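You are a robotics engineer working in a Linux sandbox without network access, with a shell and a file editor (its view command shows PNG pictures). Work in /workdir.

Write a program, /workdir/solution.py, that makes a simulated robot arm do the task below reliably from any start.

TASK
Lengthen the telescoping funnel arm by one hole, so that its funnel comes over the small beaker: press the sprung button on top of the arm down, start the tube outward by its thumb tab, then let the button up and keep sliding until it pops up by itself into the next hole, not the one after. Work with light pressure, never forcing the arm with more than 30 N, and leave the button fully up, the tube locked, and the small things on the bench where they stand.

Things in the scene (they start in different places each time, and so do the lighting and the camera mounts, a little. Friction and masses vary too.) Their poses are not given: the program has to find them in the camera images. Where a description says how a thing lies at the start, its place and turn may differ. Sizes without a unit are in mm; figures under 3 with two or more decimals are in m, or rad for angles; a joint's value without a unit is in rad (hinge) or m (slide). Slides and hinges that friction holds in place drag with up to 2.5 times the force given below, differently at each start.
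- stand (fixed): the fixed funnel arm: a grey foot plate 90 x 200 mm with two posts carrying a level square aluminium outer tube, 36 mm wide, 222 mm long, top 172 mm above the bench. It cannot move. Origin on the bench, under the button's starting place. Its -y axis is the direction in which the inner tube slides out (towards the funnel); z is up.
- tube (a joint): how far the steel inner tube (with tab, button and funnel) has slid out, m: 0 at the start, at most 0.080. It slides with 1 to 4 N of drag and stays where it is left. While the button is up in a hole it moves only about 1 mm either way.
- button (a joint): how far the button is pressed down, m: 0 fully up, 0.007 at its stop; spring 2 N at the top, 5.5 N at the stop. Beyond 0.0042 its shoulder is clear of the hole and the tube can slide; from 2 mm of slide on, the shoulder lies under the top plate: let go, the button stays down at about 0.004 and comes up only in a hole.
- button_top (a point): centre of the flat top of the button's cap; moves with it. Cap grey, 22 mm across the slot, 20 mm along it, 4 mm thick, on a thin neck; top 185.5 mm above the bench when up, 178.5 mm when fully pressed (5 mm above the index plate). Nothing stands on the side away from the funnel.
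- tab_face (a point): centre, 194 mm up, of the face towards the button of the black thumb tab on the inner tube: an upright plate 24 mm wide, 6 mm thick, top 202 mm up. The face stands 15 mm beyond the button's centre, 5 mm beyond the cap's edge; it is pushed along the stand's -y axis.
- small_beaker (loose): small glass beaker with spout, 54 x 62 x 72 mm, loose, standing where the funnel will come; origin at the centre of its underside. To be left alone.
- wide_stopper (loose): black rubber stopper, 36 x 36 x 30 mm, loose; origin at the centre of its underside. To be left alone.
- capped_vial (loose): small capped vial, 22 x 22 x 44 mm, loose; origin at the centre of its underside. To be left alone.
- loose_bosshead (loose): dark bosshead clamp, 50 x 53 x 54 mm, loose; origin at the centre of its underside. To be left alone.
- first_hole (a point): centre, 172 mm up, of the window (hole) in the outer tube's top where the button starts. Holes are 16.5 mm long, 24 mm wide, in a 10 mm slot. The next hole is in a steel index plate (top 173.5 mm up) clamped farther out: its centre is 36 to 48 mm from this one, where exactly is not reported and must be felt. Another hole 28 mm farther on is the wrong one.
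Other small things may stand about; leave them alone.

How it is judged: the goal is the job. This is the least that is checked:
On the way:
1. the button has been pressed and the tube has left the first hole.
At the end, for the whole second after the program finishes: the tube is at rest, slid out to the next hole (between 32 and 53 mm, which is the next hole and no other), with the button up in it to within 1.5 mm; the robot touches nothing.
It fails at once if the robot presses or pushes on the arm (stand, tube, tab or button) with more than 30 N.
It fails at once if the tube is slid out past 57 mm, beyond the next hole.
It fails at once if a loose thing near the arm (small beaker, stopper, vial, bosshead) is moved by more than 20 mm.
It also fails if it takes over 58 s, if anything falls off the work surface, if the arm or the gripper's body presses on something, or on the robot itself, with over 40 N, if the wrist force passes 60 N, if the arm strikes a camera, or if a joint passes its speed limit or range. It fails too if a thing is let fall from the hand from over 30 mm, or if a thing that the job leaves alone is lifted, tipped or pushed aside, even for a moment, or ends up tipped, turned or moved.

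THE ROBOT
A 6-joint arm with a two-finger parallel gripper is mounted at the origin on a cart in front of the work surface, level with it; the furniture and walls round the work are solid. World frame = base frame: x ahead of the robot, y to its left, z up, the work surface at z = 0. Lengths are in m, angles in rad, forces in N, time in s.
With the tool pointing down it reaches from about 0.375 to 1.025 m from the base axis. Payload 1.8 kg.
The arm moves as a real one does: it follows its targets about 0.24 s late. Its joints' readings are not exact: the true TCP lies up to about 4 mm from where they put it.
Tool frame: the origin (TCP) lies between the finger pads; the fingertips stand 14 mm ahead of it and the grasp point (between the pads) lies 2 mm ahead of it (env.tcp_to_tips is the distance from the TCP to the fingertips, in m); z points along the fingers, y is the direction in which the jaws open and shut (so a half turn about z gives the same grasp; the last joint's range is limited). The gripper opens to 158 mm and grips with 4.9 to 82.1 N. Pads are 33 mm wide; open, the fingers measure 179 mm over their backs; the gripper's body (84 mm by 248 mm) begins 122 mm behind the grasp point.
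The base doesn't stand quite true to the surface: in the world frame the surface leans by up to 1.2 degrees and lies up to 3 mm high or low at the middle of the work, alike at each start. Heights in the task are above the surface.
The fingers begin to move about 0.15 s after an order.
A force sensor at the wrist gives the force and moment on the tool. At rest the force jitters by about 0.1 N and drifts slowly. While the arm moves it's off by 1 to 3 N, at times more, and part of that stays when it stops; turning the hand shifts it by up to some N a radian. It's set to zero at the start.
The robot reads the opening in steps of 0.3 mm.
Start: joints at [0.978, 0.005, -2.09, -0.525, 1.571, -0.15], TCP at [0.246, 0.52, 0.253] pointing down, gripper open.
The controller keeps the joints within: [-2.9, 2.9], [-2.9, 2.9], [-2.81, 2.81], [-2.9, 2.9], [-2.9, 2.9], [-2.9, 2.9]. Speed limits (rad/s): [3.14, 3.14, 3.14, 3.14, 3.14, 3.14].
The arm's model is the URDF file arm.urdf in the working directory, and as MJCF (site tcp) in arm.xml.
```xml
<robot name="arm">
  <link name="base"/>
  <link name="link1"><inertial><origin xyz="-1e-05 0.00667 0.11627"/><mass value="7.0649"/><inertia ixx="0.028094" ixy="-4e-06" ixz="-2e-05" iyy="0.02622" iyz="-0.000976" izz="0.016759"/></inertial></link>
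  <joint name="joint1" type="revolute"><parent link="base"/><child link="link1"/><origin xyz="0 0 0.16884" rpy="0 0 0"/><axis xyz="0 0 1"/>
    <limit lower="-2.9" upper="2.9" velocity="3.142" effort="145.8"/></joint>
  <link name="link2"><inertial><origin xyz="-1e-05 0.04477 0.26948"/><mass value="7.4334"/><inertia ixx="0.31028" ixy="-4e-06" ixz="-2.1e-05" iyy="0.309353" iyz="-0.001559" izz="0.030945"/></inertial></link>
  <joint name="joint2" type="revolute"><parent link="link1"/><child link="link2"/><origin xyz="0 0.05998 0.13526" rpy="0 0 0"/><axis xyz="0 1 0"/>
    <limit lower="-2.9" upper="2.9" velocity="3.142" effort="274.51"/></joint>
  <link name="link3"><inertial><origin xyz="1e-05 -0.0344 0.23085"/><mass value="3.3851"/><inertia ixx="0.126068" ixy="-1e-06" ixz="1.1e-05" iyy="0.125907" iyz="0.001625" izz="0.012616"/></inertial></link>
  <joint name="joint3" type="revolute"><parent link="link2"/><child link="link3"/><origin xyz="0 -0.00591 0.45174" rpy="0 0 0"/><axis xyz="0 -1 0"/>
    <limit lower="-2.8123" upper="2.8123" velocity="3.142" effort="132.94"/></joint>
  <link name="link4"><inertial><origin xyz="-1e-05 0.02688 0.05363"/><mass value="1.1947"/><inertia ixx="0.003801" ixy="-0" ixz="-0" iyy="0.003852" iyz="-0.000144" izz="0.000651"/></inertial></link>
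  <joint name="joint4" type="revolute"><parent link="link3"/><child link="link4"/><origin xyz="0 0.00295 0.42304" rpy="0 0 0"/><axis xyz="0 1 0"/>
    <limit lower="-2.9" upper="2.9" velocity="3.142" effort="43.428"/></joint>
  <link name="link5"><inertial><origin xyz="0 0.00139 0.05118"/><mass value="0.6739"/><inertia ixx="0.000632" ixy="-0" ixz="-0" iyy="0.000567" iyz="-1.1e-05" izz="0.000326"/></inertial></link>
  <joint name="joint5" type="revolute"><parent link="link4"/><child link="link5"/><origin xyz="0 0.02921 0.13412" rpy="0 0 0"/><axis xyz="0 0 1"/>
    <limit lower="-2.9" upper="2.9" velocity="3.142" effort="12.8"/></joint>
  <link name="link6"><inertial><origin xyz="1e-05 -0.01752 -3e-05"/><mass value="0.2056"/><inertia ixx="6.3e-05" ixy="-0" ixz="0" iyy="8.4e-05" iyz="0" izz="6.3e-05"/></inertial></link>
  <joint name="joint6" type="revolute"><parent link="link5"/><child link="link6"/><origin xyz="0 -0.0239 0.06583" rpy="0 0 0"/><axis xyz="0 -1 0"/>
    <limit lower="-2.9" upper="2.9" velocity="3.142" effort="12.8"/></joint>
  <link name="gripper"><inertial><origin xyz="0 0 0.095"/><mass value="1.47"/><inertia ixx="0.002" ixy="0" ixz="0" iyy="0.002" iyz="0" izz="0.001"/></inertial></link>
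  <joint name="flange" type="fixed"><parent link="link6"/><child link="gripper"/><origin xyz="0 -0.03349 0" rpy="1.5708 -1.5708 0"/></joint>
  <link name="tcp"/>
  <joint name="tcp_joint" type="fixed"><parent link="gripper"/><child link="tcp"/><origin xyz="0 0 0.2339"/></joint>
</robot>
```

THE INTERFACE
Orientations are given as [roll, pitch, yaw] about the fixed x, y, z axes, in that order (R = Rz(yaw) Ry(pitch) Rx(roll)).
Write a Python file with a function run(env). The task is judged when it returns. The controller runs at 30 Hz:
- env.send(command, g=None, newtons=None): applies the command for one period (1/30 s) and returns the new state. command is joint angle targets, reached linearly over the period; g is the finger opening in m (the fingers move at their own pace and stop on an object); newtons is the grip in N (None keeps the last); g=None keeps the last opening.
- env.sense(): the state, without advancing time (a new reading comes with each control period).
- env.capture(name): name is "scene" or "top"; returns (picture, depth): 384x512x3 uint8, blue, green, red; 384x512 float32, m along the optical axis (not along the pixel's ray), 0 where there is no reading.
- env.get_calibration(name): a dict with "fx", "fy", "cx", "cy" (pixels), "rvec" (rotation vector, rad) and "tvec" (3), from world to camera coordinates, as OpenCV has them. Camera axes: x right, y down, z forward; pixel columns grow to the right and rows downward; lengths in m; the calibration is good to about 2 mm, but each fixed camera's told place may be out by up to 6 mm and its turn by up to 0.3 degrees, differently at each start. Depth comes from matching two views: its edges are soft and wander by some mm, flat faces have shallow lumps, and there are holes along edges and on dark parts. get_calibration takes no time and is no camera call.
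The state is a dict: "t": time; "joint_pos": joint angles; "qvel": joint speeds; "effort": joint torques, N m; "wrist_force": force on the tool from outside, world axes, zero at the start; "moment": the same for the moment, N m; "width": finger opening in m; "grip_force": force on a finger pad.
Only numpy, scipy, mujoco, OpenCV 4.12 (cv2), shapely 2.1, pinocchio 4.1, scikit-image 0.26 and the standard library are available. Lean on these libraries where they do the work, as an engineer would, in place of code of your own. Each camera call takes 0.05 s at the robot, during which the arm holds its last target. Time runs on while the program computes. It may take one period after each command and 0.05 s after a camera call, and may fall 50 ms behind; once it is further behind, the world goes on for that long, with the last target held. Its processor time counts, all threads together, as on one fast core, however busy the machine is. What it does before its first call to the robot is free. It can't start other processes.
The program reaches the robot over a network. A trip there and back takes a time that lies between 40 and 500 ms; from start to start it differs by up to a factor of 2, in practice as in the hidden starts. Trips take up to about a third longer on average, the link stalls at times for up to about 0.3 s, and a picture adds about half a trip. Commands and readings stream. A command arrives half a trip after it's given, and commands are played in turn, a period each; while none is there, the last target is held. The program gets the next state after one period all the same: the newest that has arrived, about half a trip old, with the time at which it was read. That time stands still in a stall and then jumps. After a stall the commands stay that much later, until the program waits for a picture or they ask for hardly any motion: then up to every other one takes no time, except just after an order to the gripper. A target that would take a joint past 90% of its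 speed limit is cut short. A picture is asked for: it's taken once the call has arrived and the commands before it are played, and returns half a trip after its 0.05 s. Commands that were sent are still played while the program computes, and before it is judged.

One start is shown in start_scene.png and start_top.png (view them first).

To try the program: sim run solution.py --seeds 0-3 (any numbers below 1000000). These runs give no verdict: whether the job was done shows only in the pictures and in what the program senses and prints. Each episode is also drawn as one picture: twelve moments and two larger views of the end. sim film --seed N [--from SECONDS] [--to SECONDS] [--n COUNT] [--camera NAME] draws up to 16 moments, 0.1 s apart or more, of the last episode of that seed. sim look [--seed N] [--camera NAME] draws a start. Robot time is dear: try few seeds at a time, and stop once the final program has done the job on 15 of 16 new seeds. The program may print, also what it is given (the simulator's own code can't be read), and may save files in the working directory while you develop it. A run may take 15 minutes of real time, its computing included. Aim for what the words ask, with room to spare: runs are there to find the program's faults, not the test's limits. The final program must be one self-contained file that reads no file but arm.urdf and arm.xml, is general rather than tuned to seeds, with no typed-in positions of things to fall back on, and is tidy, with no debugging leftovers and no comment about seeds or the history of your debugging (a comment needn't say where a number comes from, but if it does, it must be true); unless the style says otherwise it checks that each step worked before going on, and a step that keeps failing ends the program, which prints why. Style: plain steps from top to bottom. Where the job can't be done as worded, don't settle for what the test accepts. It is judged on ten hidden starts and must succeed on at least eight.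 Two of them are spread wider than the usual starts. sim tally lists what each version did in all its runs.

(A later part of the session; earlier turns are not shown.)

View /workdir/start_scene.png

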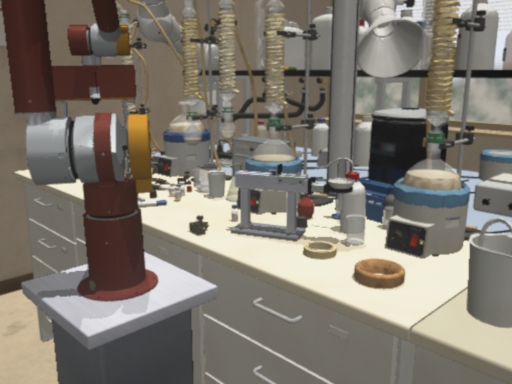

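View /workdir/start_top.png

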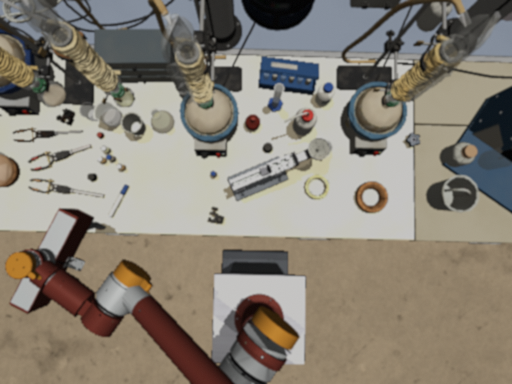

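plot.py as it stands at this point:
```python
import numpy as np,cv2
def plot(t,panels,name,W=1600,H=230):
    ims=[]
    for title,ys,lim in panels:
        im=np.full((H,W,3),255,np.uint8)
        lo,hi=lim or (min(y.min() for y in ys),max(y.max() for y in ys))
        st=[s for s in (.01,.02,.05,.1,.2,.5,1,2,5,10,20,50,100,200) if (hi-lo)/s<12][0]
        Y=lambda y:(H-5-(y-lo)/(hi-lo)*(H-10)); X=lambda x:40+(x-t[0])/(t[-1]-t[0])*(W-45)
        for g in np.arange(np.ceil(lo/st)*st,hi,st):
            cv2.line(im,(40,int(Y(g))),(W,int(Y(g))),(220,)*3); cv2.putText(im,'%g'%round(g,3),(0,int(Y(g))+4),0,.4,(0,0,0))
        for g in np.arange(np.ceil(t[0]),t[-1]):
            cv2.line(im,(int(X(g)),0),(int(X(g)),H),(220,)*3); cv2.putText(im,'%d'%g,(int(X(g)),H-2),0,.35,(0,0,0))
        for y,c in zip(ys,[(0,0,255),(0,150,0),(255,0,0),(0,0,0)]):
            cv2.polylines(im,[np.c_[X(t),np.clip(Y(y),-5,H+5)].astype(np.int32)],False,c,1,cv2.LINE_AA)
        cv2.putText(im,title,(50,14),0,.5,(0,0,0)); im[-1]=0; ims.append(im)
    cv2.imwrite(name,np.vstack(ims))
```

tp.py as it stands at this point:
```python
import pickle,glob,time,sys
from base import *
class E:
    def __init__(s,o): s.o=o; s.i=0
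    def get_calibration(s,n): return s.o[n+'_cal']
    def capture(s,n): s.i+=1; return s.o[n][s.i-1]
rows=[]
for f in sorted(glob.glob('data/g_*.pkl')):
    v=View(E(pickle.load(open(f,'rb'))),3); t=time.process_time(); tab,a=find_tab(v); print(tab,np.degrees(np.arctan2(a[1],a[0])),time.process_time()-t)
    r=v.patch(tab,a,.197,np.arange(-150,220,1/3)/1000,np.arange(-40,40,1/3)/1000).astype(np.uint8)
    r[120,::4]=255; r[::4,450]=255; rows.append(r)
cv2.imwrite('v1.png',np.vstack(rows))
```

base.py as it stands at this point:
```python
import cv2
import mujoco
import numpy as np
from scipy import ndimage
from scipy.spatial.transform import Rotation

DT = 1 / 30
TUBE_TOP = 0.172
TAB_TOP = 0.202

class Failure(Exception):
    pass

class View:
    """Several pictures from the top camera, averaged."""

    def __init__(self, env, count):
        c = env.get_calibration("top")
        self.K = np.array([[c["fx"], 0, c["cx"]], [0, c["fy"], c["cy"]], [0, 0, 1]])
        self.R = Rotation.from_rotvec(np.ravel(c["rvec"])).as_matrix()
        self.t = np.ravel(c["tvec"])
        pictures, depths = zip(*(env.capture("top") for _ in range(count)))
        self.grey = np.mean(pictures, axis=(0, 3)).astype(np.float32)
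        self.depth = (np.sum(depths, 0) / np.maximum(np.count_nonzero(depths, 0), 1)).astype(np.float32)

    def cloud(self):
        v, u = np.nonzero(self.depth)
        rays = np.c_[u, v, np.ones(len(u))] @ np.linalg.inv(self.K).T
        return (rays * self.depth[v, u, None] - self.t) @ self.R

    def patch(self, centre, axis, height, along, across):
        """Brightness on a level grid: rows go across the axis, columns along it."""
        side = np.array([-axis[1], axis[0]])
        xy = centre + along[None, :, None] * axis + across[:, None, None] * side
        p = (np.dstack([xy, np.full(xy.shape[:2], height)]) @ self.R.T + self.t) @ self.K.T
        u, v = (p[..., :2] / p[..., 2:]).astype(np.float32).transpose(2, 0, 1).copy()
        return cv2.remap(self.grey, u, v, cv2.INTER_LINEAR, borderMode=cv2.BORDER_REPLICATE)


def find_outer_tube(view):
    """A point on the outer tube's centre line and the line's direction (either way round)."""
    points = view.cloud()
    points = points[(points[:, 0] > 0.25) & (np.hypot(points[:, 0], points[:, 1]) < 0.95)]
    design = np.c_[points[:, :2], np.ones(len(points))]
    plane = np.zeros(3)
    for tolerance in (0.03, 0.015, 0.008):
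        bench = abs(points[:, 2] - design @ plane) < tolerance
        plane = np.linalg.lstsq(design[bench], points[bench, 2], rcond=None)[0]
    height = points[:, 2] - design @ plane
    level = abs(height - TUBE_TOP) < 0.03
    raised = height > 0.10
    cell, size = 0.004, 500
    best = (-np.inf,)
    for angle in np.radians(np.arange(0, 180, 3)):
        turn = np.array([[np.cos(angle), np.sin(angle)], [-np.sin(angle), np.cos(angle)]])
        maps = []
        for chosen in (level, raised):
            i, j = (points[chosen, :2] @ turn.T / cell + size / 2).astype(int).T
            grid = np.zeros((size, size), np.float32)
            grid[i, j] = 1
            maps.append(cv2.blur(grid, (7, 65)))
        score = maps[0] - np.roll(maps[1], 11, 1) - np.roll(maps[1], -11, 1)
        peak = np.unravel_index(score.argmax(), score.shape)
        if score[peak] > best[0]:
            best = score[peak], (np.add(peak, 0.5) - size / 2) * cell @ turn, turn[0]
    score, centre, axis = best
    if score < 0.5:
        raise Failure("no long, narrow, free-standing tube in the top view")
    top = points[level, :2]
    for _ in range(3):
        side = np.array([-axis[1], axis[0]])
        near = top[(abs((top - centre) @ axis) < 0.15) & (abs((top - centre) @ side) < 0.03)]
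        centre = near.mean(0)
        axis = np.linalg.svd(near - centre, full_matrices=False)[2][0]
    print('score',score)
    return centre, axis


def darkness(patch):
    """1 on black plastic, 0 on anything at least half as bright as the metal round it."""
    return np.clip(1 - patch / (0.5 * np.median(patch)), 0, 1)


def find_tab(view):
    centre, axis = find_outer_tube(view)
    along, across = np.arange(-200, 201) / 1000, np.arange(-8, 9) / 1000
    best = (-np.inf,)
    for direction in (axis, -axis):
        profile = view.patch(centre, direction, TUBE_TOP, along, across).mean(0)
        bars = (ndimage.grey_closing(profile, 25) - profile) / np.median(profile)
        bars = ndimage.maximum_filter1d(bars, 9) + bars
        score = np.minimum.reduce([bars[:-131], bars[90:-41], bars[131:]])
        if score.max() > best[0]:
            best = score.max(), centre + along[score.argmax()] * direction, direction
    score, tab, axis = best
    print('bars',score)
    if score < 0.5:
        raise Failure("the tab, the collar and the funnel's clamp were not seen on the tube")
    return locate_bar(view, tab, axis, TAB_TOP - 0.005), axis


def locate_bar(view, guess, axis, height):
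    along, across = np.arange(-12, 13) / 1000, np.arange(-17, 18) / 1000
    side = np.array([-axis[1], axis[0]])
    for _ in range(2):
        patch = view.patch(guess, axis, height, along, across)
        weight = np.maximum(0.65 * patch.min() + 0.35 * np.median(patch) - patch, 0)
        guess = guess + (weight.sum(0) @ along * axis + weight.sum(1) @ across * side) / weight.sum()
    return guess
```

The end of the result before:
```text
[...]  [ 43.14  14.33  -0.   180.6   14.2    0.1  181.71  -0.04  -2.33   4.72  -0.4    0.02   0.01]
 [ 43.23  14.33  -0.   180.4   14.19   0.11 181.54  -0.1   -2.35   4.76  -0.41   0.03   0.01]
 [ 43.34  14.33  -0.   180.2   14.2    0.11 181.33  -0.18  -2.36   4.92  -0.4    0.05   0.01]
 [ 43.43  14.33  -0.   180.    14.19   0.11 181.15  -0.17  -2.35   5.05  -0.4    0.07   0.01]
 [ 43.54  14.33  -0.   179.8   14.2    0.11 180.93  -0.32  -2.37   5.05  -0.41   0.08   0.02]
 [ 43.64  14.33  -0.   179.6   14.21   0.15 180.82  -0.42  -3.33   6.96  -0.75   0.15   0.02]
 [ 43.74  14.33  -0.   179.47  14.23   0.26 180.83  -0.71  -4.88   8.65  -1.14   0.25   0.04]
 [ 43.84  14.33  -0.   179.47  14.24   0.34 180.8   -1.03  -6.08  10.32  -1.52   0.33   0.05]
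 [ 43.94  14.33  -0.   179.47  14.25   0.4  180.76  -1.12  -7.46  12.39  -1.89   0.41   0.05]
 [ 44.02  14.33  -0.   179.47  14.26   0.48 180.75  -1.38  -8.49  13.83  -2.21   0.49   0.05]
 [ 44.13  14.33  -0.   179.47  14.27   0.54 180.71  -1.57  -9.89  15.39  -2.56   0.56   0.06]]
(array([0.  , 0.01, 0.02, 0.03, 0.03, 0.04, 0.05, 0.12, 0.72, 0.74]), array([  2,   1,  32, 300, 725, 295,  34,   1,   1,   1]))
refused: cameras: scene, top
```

```bash
cd /workdir; cat > solution.py <<'E'
"""Lengthen the telescoping funnel arm by one hole.

The top camera finds the thumb tab roughly; the rest is done by touch, with the
shut fingers used as a thumb. Places on the funnel arm are given in the slide
frame (out, across, up): its origin is on the bench under the tab's face as the
camera saw it, and "out" is the way the tube slides.
"""
import cv2
import mujoco
import numpy as np
from scipy import ndimage
from scipy.spatial.transform import Rotation

PERIOD = 1 / 30
OUT, ACROSS, UP = np.eye(3)

# The funnel arm and the hand (m).
TUBE_TOP = 0.172
CAP_TOP = 0.1855
TAB_TOP = 0.202
TAB_THICKNESS = 0.006
TAB_TO_COLLAR = 0.090         # to the black collar at the outer tube's mouth
TAB_TO_CLAMP = 0.131          # to the black clamp that holds the funnel
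FINGER_THICKNESS = 0.0105

# The plan (m).
TRAVEL_HEIGHT = 0.28          # of the fingertips, on the way to and from the arm
FEEL_HEIGHT = 0.195           # over the cap, under the tab's top
CAMERA_DOUBT = 0.024          # the tab is felt for this far either side of where it was seen
HEIGHT_DOUBT = 0.010
PRESS_DEPTHS = (0.0057, 0.0063)   # the latch frees at 4.2 mm, the button stops at 7 mm
CAP_CLEARANCE = 0.004
START_SLIDE = 0.007           # slid with the button held down
BRISK_SLIDE = 0.029           # no hole comes before this
LONGEST_SLIDE = 0.052         # the next hole comes before this

# Forces (N).
TAB_TOUCH = 2.5
LIGHT_TOUCH = 1.2
MOST_DRAG = 14.0
LOCK_RISE = 3.5               # over the drag, when the latch stops the tube
MOST_FORCE = 25.0


class Failure(Exception):
    """A step did not work."""


# ---------------------------------------------------------------- seeing

class TopView:
    """A few pictures from the top camera, averaged."""

    def __init__(self, env, count=2):
        c = env.get_calibration("top")
        self.K = np.array([[c["fx"], 0, c["cx"]], [0, c["fy"], c["cy"]], [0, 0, 1]])
        self.R = Rotation.from_rotvec(np.ravel(c["rvec"])).as_matrix()
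        self.t = np.ravel(c["tvec"])
        pictures, depths = zip(*[env.capture("top") for _ in range(count)])
        self.grey = np.mean(pictures, axis=(0, 3)).astype(np.float32)
        self.depth = np.sum(depths, 0) / np.maximum(np.count_nonzero(depths, 0), 1)

    def relief(self):
        """World (x, y) and height over the bench of the depth points in front of the robot."""
        v, u = np.nonzero(self.depth)
        rays = np.c_[u, v, np.ones(len(u))] @ np.linalg.inv(self.K).T
        points = (rays * self.depth[v, u, None] - self.t) @ self.R
        points = points[(points[:, 0] > 0.2) & (np.hypot(points[:, 0], points[:, 1]) < 0.98)]
        design = np.c_[points[:, :2], np.ones(len(points))]
        height = points[:, 2]
        for tolerance in (0.03, 0.015, 0.008):
            bench = abs(height) < tolerance
            plane = np.linalg.lstsq(design[bench], points[bench, 2], rcond=None)[0]
            height = points[:, 2] - design @ plane
        return points[:, :2], height

    def patch(self, centre, axis, height, along, across):
        """Brightness on a level grid whose columns go along the axis and rows across it."""
        xy = centre + along[None, :, None] * axis + across[:, None, None] * left_of(axis)
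        p = (np.dstack([xy, np.full(xy.shape[:2], height)]) @ self.R.T + self.t) @ self.K.T
        pixels = (p[..., :2] / p[..., 2:]).astype(np.float32)
        return cv2.remap(self.grey, pixels, None, cv2.INTER_LINEAR, borderMode=cv2.BORDER_REPLICATE)


def left_of(axis):
    return np.array([-axis[1], axis[0]])


def find_tube(view):
    """A point on the arm's centre line, and the direction towards its funnel."""
    xy, height = view.relief()
    level, raised = xy[abs(height - TUBE_TOP) < 0.03], xy[height > 0.10]

    # The tube is a long strip at its own height with nothing tall on either side.
    cell, size, strip, flank = 0.004, 500, (7, 65), 11

    def cover(points):
        grid = np.zeros((size, size), np.float32)
        grid[tuple((points / cell + size / 2).astype(int).T)] = 1
        return cv2.blur(grid, strip)

    candidates = []
    for angle in np.radians(np.arange(0, 180, 3)):
        axis = np.array([np.cos(angle), np.sin(angle)])
        turn = np.array([axis, left_of(axis)])
        tall = cover(raised @ turn.T)
        score = cover(level @ turn.T) - np.roll(tall, flank, 1) - np.roll(tall, -flank, 1)
        peak = np.unravel_index(score.argmax(), score.shape)
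        candidates.append((score[peak], (np.add(peak, 0.5) - size / 2) * cell @ turn, axis))
    score, centre, axis = max(candidates, key=lambda candidate: candidate[0])
    if score < 0.5:
        raise Failure("no long free-standing tube was seen")

    for _ in range(3):
        offset = level - centre
        near = level[(abs(offset @ axis) < 0.15) & (abs(offset @ left_of(axis)) < 0.03)]
        centre = near.mean(0)
        axis = np.linalg.svd(near - centre, full_matrices=False)[2][0]

    # The inner tube and the funnel lie lower than the outer tube.
    along = (xy - centre) @ axis
    ridge = (abs((xy - centre) @ left_of(axis)) < 0.01) & (height > 0.10)
    ahead, behind = (height[ridge & (abs(along - end) < 0.045)].mean() for end in (0.11, -0.11))
    return centre, axis if ahead < behind else -axis


def find_tab(view):
    """World (x, y) of the middle of the tab's face, and the direction of the slide."""
    centre, axis = find_tube(view)

    # Tab, collar and clamp are three black bars across the arm; samples are 1 mm apart.
    along, across = np.arange(-120, 181) / 1000, np.arange(-8, 9) / 1000
    profile = np.log(view.patch(centre, axis, TUBE_TOP, along, across).mean(0) + 5)
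    bars = ndimage.grey_closing(profile, 31) - profile
    nearby = ndimage.maximum_filter1d(bars, 13)
    collar, clamp = round(TAB_TO_COLLAR * 1000), round(TAB_TO_CLAMP * 1000)
    score = np.cbrt(bars[:-clamp] * nearby[collar:collar - clamp] * nearby[clamp:])
    if score.max() < 0.5:
        raise Failure("the tab, collar and funnel clamp were not seen on the tube")
    tab = centre + along[score.argmax()] * axis

    # Centre on the darkest part of the tab, at its own height.
    along, across = np.arange(-12, 13) / 1000, np.arange(-17, 18) / 1000
    for _ in range(2):
        patch = view.patch(tab, axis, (CAP_TOP + TAB_TOP) / 2, along, across)
        weight = np.maximum(0.65 * patch.min() + 0.35 * np.median(patch) - patch, 0)
        weight /= weight.sum()
        tab = tab + weight.sum(0) @ along * axis + weight.sum(1) @ across * left_of(axis)
    return tab - TAB_THICKNESS / 2 * axis, axis


def look_for_tab(env, tries=3):
    for _ in range(tries):
        try:
            return find_tab(TopView(env))
        except Failure as failure:
            reason = failure
    raise reason


# ---------------------------------------------------------------- moving

class Thumb:
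    """The shut fingers, pointing down, with the back of one facing the tab.

    Its position is that of the lower edge of this back, in the slide frame.
    """

    def __init__(self, env, origin, axis):
        self.env = env
        self.model = mujoco.MjModel.from_xml_path("arm.xml")
        self.data = mujoco.MjData(self.model)
        self.site = self.model.site("tcp").id
        self.axes = np.array([np.r_[axis, 0], np.r_[left_of(axis), 0], UP])
        self.origin = np.r_[origin - FINGER_THICKNESS * axis, env.tcp_to_tips]
        self.state = env.sense()
        self.joints = np.array(self.state["joint_pos"])
        self.target = self.position
        self.rotation = self.pose(self.joints)[1]
        self.zero = np.zeros(3)
        self.stale_periods = 0

    def pose(self, joints):
        self.data.qpos[:] = joints
        mujoco.mj_kinematics(self.model, self.data)
        turn = self.data.site_xmat[self.site].reshape(3, 3)
        return self.data.site_xpos[self.site].copy(), Rotation.from_matrix(turn)

    @property
    def position(self):
        return self.axes @ (self.pose(self.state["joint_pos"])[0] - self.origin)

    @property
    def force(self):
        return self.axes @ self.state["wrist_force"] - self.zero

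    def step(self, guarded=True):
        """Send the present target for one period."""
        goal = self.origin + self.target @ self.axes
        jacobian = np.zeros((6, 6))
        for _ in range(3):
            place, rotation = self.pose(self.joints)
            mujoco.mj_comPos(self.model, self.data)
            mujoco.mj_jacSite(self.model, self.data, jacobian[:3], jacobian[3:], self.site)
            error = np.r_[goal - place, (self.rotation * rotation.inv()).as_rotvec()]
            self.joints = self.joints + np.linalg.solve(jacobian, error)
        before = self.state["t"]
        self.state = self.env.send(self.joints, 0.0, 40.0)
        self.stale_periods = self.stale_periods + 1 if self.state["t"] == before else 0
        if guarded and np.linalg.norm(self.force) > MOST_FORCE:
            raise Failure(f"the force rose to {np.linalg.norm(self.force):.0f} N")

    def move(self, goal, seconds, rotation=None, guarded=True):
        """Go smoothly along a straight line."""
        start, first = self.target, self.rotation
        turn = np.zeros(3) if rotation is None else (rotation * first.inv()).as_rotvec()
        for u in np.linspace(0, 1, round(seconds / PERIOD) + 1)[1:]:
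            share = u ** 3 * (10 - 15 * u + 6 * u * u)
            self.target = start + share * (goal - start)
            self.rotation = Rotation.from_rotvec(share * turn) * first
            self.step(guarded)

    def settle(self, tolerance=0.0005):
        """Wait until the readings have caught up with the target."""
        for period in range(round(3 / PERIOD)):
            self.step()
            if period * PERIOD > 0.35 and np.linalg.norm(self.position - self.target) < tolerance:
                return
        raise Failure("the hand did not reach its target")

    def tare(self):
        """Come to rest, touching nothing, and take the force there as zero."""
        self.settle()
        readings = []
        for _ in range(6):
            self.step()
            readings.append(self.force)
        self.zero = self.zero + np.mean(readings, 0)

    def push(self, direction, speed, end, limit):
        """Creep along a direction until the coordinate `end`, or until resisted by `limit`.

        Returns whether it was stopped by the force, and the forces met on the way.
        When so stopped it at once gives up the lead that the target has over the hand.
        """
        forces = [0.0]
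        while self.position @ direction < end:
            if self.stale_periods < 2:      # wait while the link is stalled
                self.target = self.target + direction * speed * PERIOD
            self.step()
            forces.append(-self.force @ direction)
            lead = (self.target - self.position) @ direction
            if min(forces[-2:]) > limit:
                self.target = self.target - lead * direction
                return True, forces
            if lead > 0.012:
                raise Failure("the hand does not follow its target")
        return False, forces

    def touch(self, direction, speed, reach, limit, what):
        """Feel along a direction for a surface, stay at it and return its place."""
        stopped, _ = self.push(direction, speed, self.target @ direction + reach, limit)
        if not stopped:
            raise Failure(f"{what} was not felt")
        return self.target.copy()

    def upright(self):
        """The rotation with the jaws along the slide that turns the last joint least."""
        here = self.pose(self.joints)[0]
        swing = np.arctan2(self.origin[1], self.origin[0]) - np.arctan2(here[1], here[0])
        jaws = (Rotation.from_rotvec(swing * UP) * self.rotation).as_matrix()[:, 1]
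        y = self.axes[0] * np.copysign(1, jaws @ self.axes[0])
        return Rotation.from_matrix(np.column_stack([np.cross(y, -UP), y, -UP]))

    def withdraw(self):
        """Ease off the tab and the button, then rise clear."""
        self.move(self.target - 0.003 * OUT + 0.008 * UP, 0.5, guarded=False)
        self.move(at_height(self.target, max(self.target[2], TRAVEL_HEIGHT)), 1.2, guarded=False)
        self.move(self.target, 0.6, guarded=False)


def at_height(place, height):
    return np.array([place[0], place[1], height])


# ---------------------------------------------------------------- the steps

def approach(thumb):
    """Bring the shut fingers down behind the tab, just higher than the button."""
    behind = -CAMERA_DOUBT * OUT
    thumb.move(at_height(thumb.target, TRAVEL_HEIGHT), 0.7)
    thumb.move(at_height(behind, TRAVEL_HEIGHT), 3.0, thumb.upright())
    if thumb.state["width"] > 0.003:
        raise Failure("the fingers did not shut")
    thumb.move(at_height(behind, FEEL_HEIGHT), 1.5)
    thumb.tare()


def feel_cap(thumb, reach):
    """From against the tab: step back, feel the height of the cap, and rise off it."""
    thumb.move(thumb.target - 0.003 * OUT, 0.3)
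    thumb.tare()
    cap = thumb.touch(-UP, 0.003, reach, LIGHT_TOUCH, "the button")
    thumb.move(cap + 0.002 * UP, 0.3)
    return cap[2]


def feel_tab_and_button(thumb):
    """Find both by touch. Ends resting against the tab, just over the cap."""
    thumb.touch(OUT, 0.005, 2 * CAMERA_DOUBT, TAB_TOUCH, "the tab")
    cap_height = feel_cap(thumb, FEEL_HEIGHT - CAP_TOP + HEIGHT_DOUBT)
    thumb.move(thumb.target + 0.0015 * OUT, 0.3)
    thumb.tare()
    tab = thumb.touch(OUT, 0.002, 0.006, LIGHT_TOUCH, "the tab")
    return tab[0], cap_height


def press_and_start(thumb, tab, cap_height):
    """Hold the button down and push the tube out of the first hole."""
    for depth in PRESS_DEPTHS:
        thumb.move(np.array([tab, 0, cap_height - depth]), 1.5)
        thumb.settle(0.001)
        if thumb.force[2] < 2:
            raise Failure("the button's spring is not felt under the fingers")
        blocked, _ = thumb.push(OUT, 0.003, tab + START_SLIDE, MOST_DRAG)
        if not blocked:
            return
    raise Failure("the tube stays locked with the button pressed")


def slide_to_next_hole(thumb, tab, cap_height):
    """Let the button up and push the tab until the latch locks. Returns the travel."""
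    thumb.move(at_height(thumb.target, cap_height + CAP_CLEARANCE), 1.0)
    blocked, forces = thumb.push(OUT, 0.006, tab + BRISK_SLIDE, MOST_DRAG)
    if blocked:
        raise Failure("the tube jammed before the next hole")
    limit = np.median(forces[len(forces) // 2:]) + LOCK_RISE

    for _ in range(3):
        blocked, _ = thumb.push(OUT, 0.0025, tab + LONGEST_SLIDE, limit)
        travel = thumb.position[0] - tab
        # Between holes the cap stays 4 mm down; in a hole it is as high as at the start.
        sunk = cap_height - feel_cap(thumb, CAP_CLEARANCE + 0.007)
        if sunk < 0.002:
            return travel, sunk
        if not blocked:
            raise Failure(f"the button has not come up after {travel * 1000:.0f} mm")
        thumb.move(at_height(thumb.target, cap_height + CAP_CLEARANCE), 0.5)
        limit = min(limit + 2, MOST_DRAG + LOCK_RISE)
    raise Failure("the tube keeps sticking with the button still down")


def run(env):
    thumb = None
    try:
        thumb = Thumb(env, *look_for_tab(env))
        approach(thumb)
        tab, cap_height = feel_tab_and_button(thumb)
        press_and_start(thumb, tab, cap_height)
        travel, sunk = slide_to_next_hole(thumb, tab, cap_height)
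        print(f"Locked in the next hole after {travel * 1000:.1f} mm; "
              f"the button is {abs(sunk) * 1000:.1f} mm from its first height.")
    except Failure as failure:
        print(f"Stopped: {failure}.")
    if thumb is not None:
        thumb.withdraw()
E
cat > tail.py <<'E'

import pickle,time
_run=run; LOG=[]; PICS=[]; INFO={}
_step=Thumb.step
def _s(self,guarded=True):
    try: _step(self,guarded)
    finally:
        LOG.append(np.r_[self.state['t'],self.target*1000,self.position*1000,self.force,self.axes@self.state['moment']]); INFO['o']=self.origin; INFO['a']=self.axes[0]
Thumb.step=_s
class P:
    def __init__(s,e): s.e=e
    def __getattr__(s,n): return getattr(s.e,n)
    def capture(s,n): r=s.e.capture(n); PICS.append(r); return r
_f=feel_tab_and_button
def feel_tab_and_button(t):
    r=_f(t); print('tab,cap',np.round(np.array(r)*1000,1),'at',INFO['o'].round(3),np.degrees(np.arctan2(INFO['a'][1],INFO['a'][0])).round(1)); return r
def run(env):
    _run(P(env))
    n='data/r_%d.pkl'%(time.time()*1000); print(n, 'maxF',np.linalg.norm(np.array(LOG)[:,7:10],axis=1).max().round(1))
    pickle.dump(dict(log=np.array(LOG),top=PICS,top_cal=env.get_calibration('top'),end=env.capture('scene'),scene_cal=env.get_calibration('scene'),info=INFO),open(n,'wb'))
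E
cat > tp.py <<'E'
import pickle,glob,time,sys
src=open('solution.py').read().replace("    if score < 0.5:","    print('strip %.2f'%score,end=' ')\n    if score < 0.5:").replace("    return centre, axis if","    print('dh %.1f'%(abs(ahead-behind)*1000),end=' ')\n    return centre, axis if").replace("    if score.max() < 0.5:","    k=score.argmax();print('bars %.2f second %.2f at %d'%(score.max(),score[abs(np.arange(len(score))-k)>12].max(),k),end=' ')\n    if score.max() < 0.5:")
exec(src)
class E:
    def __init__(s,o): s.o=o; s.i=0
    def get_calibration(s,n): return s.o[n+'_cal']
    def capture(s,n): s.i+=1; return s.o[n][s.i-1]
rows=[]
for f in sorted(glob.glob('data/[gr]_*.pkl')):
    v=TopView(E(pickle.load(open(f,'rb')))); tab,a=find_tab(v); print(tab.round(3),np.degrees(np.arctan2(a[1],a[0])).round(1))
    r=v.patch(tab,a,.194,np.arange(-150,220,1/1.5)/1000,np.arange(-40,40,1/1.5)/1000).astype(np.uint8)
    r[60,::4]=255; r[::4,225]=255; rows.append(r)
while len(rows)%3: rows.append(rows[0]*0)
cv2.imwrite('v2.png',np.vstack([np.hstack(rows[i:i+3]) for i in range(0,len(rows),3)]))
E
cat > pl.py <<'E'
import sys,pickle,numpy as np
from plot import plot
L=pickle.load(open(sys.argv[1],'rb'))['log']
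plot(L[:,0],[('s',[L[:,1],L[:,4]],(-30,70)),('l',[L[:,2],L[:,5]],(-3,3)),('z',[L[:,3],L[:,6]],(175,200)),('F',list(L[:,7:10].T),None)],'v1.png',H=280)
E
python tp.py && cat solution.py tail.py > dev.py && sim run dev.py --seeds 0 && python pl.py $(ls data/r_*|tail -1)
```

View /workdir/v1.png

```text
strip 0.88 dh 10.7 bars 0.77 second 0.19 at 106 [0.491 0.115] -91.7
strip 0.92 dh 10.1 bars 0.95 second 0.18 at 106 [ 0.484 -0.029] -81.5
strip 0.88 dh 16.7 bars 1.17 second 0.23 at 88 [0.422 0.076] -77.8
strip 0.93 dh 7.9 bars 1.11 second 0.19 at 109 [ 0.465 -0.001] -71.4
seed 0: ran (26.81 s)
  peaks (forces smoothed over 0.04 s; joint_speed as a share of its limit): {'wrist_N': 25.19, 'joint_speed': 0.24}
  printed:
    tab,cap [  2.5 187.2] at [0.462 0.009 0.014] -71.4
    Stopped: the force rose to 25 N.
    data/r_1799215739385.pkl maxF 25.4
seed 0 drawn, picture: /workdir/pics/film_6_0.png
1 run
```

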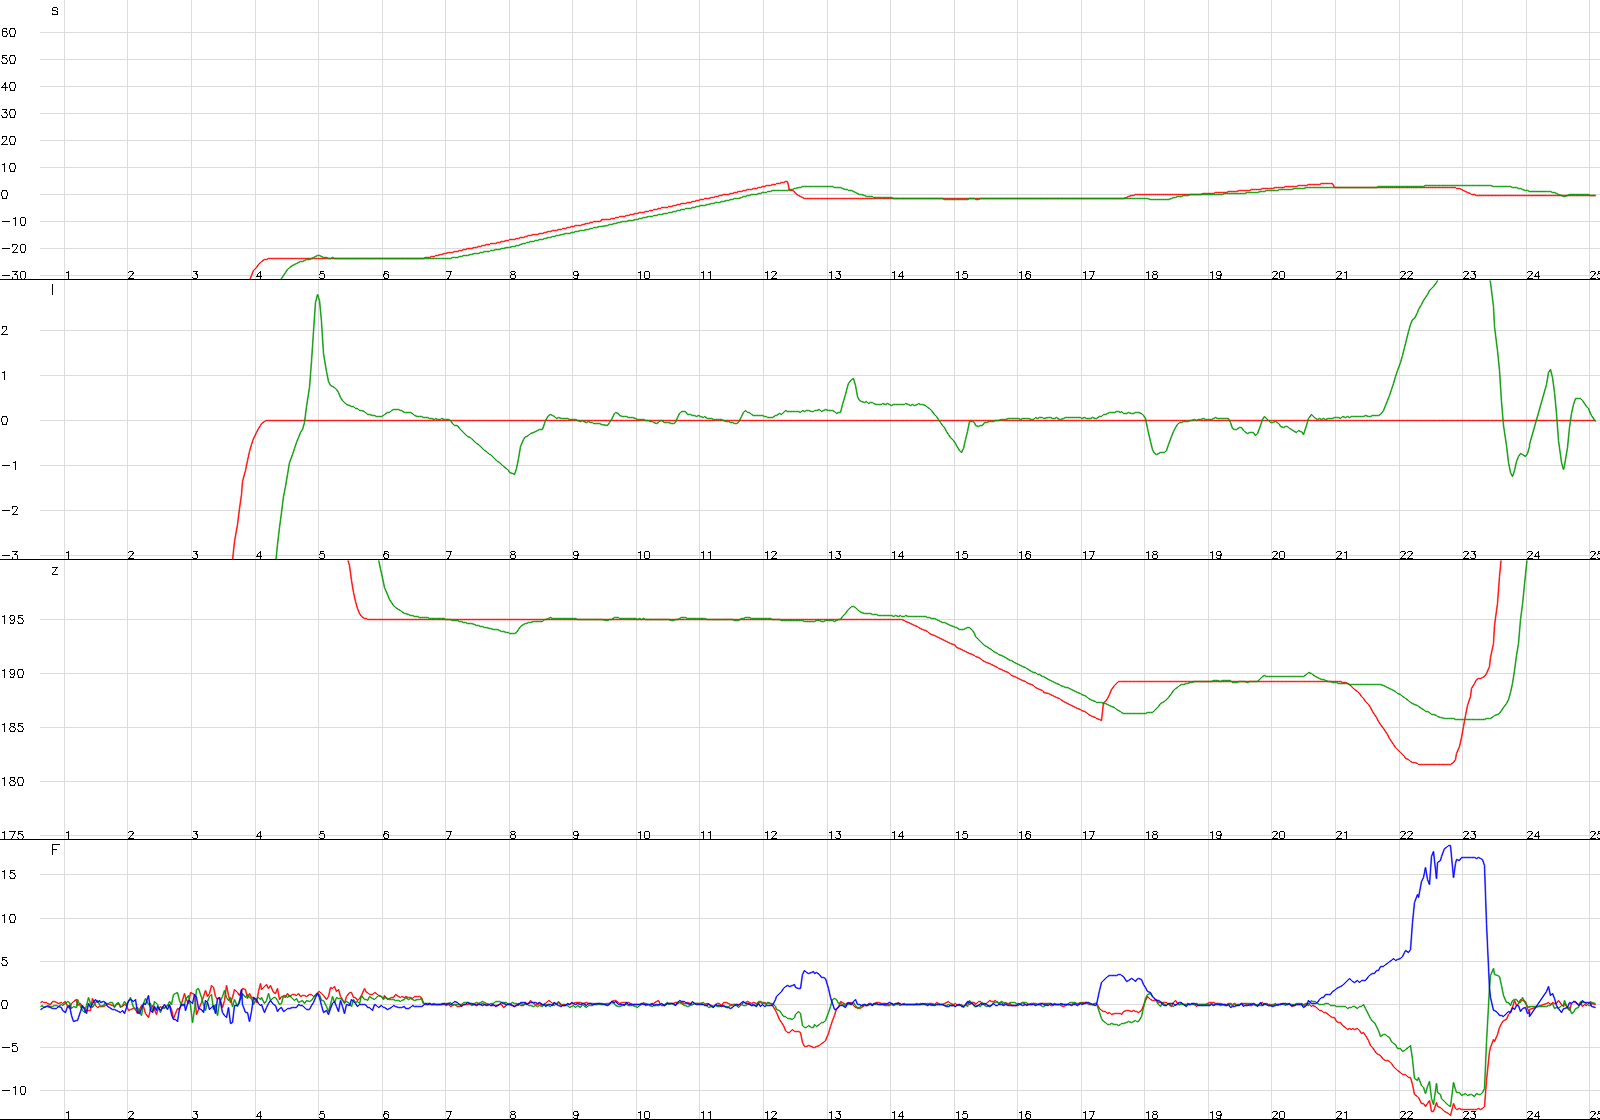

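```bash
cd /workdir; python - <<'E'
s=open('solution.py').read()
a=s.index('def press_and_start'); b=s.index('def slide_to_next_hole')
s=s[:a]+'''def press_and_start(thumb, cap_height, tab):
    """Hold the button down and push the tube out of the first hole by its tab."""
    for depth in PRESS_DEPTHS:
        thumb.press(cap_height - depth)
        if thumb.force[2] < 2:
            raise Failure("the button's spring is not felt under the fingers")
        blocked, _ = thumb.push(OUT, 0.003, tab + START_SLIDE, MOST_DRAG)
        if not blocked:
            return
    raise Failure("the tube stays locked with the button pressed")


'''.replace('cap_height, tab','tab, cap_height')+s[b:]
s=s.replace('''    def upright(self):''','''    def press(self, height):
        """Sink slowly to a height while leaning lightly on the tab.

        Leaning harder would wedge the fingers on the tab, so the lean is held by
        feedback and the descent waits whenever it is too high.
        """
        for _ in range(round(7 / PERIOD)):
            if self.stale_periods < 2:
                excess = -self.force[0] - LEAN
                sink = 0.0025 if excess < 2.5 else 0.0
                self.target = self.target - PERIOD * (LEAN_GAIN * excess * OUT + sink * UP)
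                self.target[2] = max(self.target[2], height)
            self.step()
            if self.target[2] == height and self.position[2] < height + 0.0007:
                return
        if self.position[2] > height + 0.0015:
            raise Failure("the button does not go down")

    def upright(self):''')
s=s.replace("MOST_DRAG = 14.0","LEAN = 1.0                    # on the tab, while the button goes down\nLEAN_GAIN = 0.0003            # m/s per N\nMOST_DRAG = 14.0")
s=s.replace("START_SLIDE = 0.007 ","START_SLIDE = 0.005 ").replace("(0.0057, 0.0063)","(0.0058, 0.0065)")
open('solution.py','w').write(s)
t=open('tail.py').read().replace("self.axes@self.state['moment']]","self.axes@self.state['moment'],self.joints,self.state['joint_pos']]")
open('tail.py','w').write(t)
E
cat solution.py tail.py > dev.py && sim run dev.py --seeds 0 && python pl.py $(ls data/r_*|tail -1)
```

View /workdir/v1.png

```text
seed 0: ran (47.75 s)
  peaks (forces smoothed over 0.04 s; joint_speed as a share of its limit): {'wrist_N': 14.34, 'joint_speed': 0.24}
  printed:
    tab,cap [  2.5 187.2] at [0.462 0.009 0.014] -71.4
    Stopped: the hand did not reach its target.
    data/r_1799215961824.pkl maxF 15.0
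seed 0 drawn, picture: /workdir/pics/film_7_0.png
1 run
```

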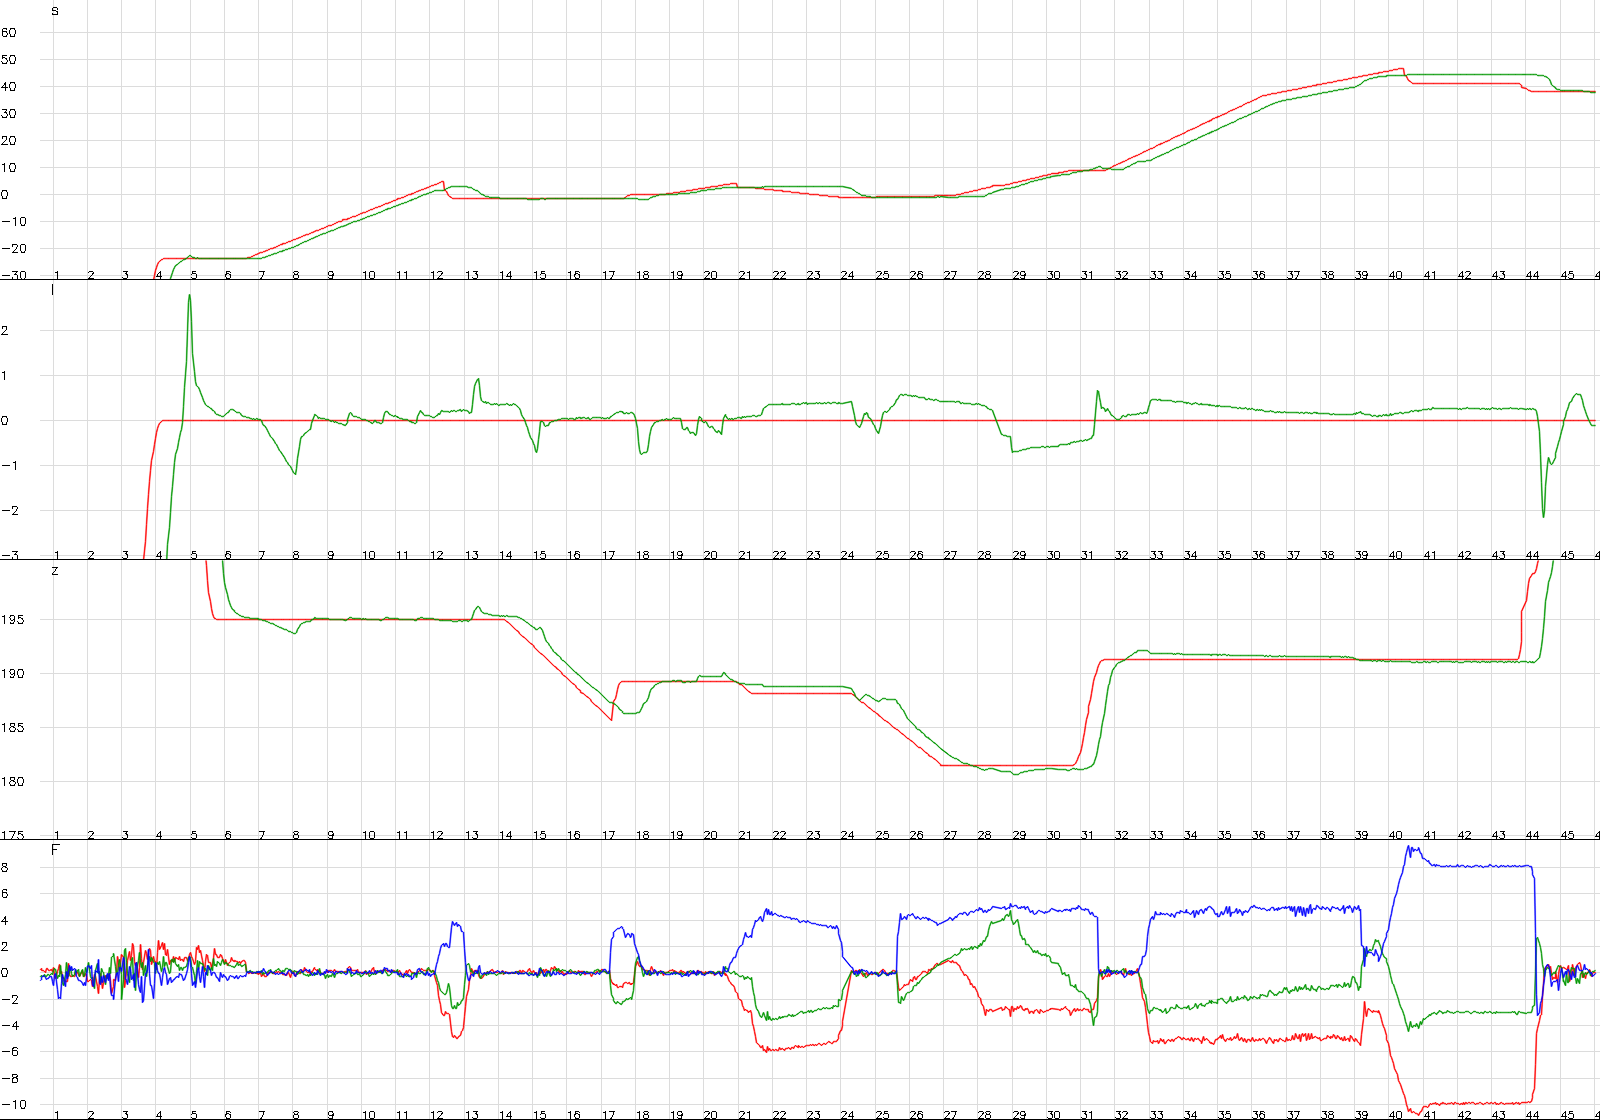

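```bash
cd /workdir; cat > pj.py <<'E'
import sys,pickle,numpy as np
from plot import plot
L=pickle.load(open(sys.argv[1],'rb'))['log']; L=L[(L[:,0]>6.3)]; L=L[:-65]
P=[]
for j in range(5):
    c=L[:,13+j];m=L[:,19+j]
    e=np.r_[np.zeros(13),c[:-13]-m[13:]]*1000
    P.append(('err q%d (mrad), vel cmd green'%(j+1),[e,np.gradient(c)*30*300],(-10,10)))
P.append(('F',list(L[:,7:10].T),None)); P.append(('M',list(L[:,10:13].T),None))
plot(L[:,0],P,'v1.png',H=210)
E
python pj.py $(ls data/r_*|tail -1)
```

View /workdir/v1.png

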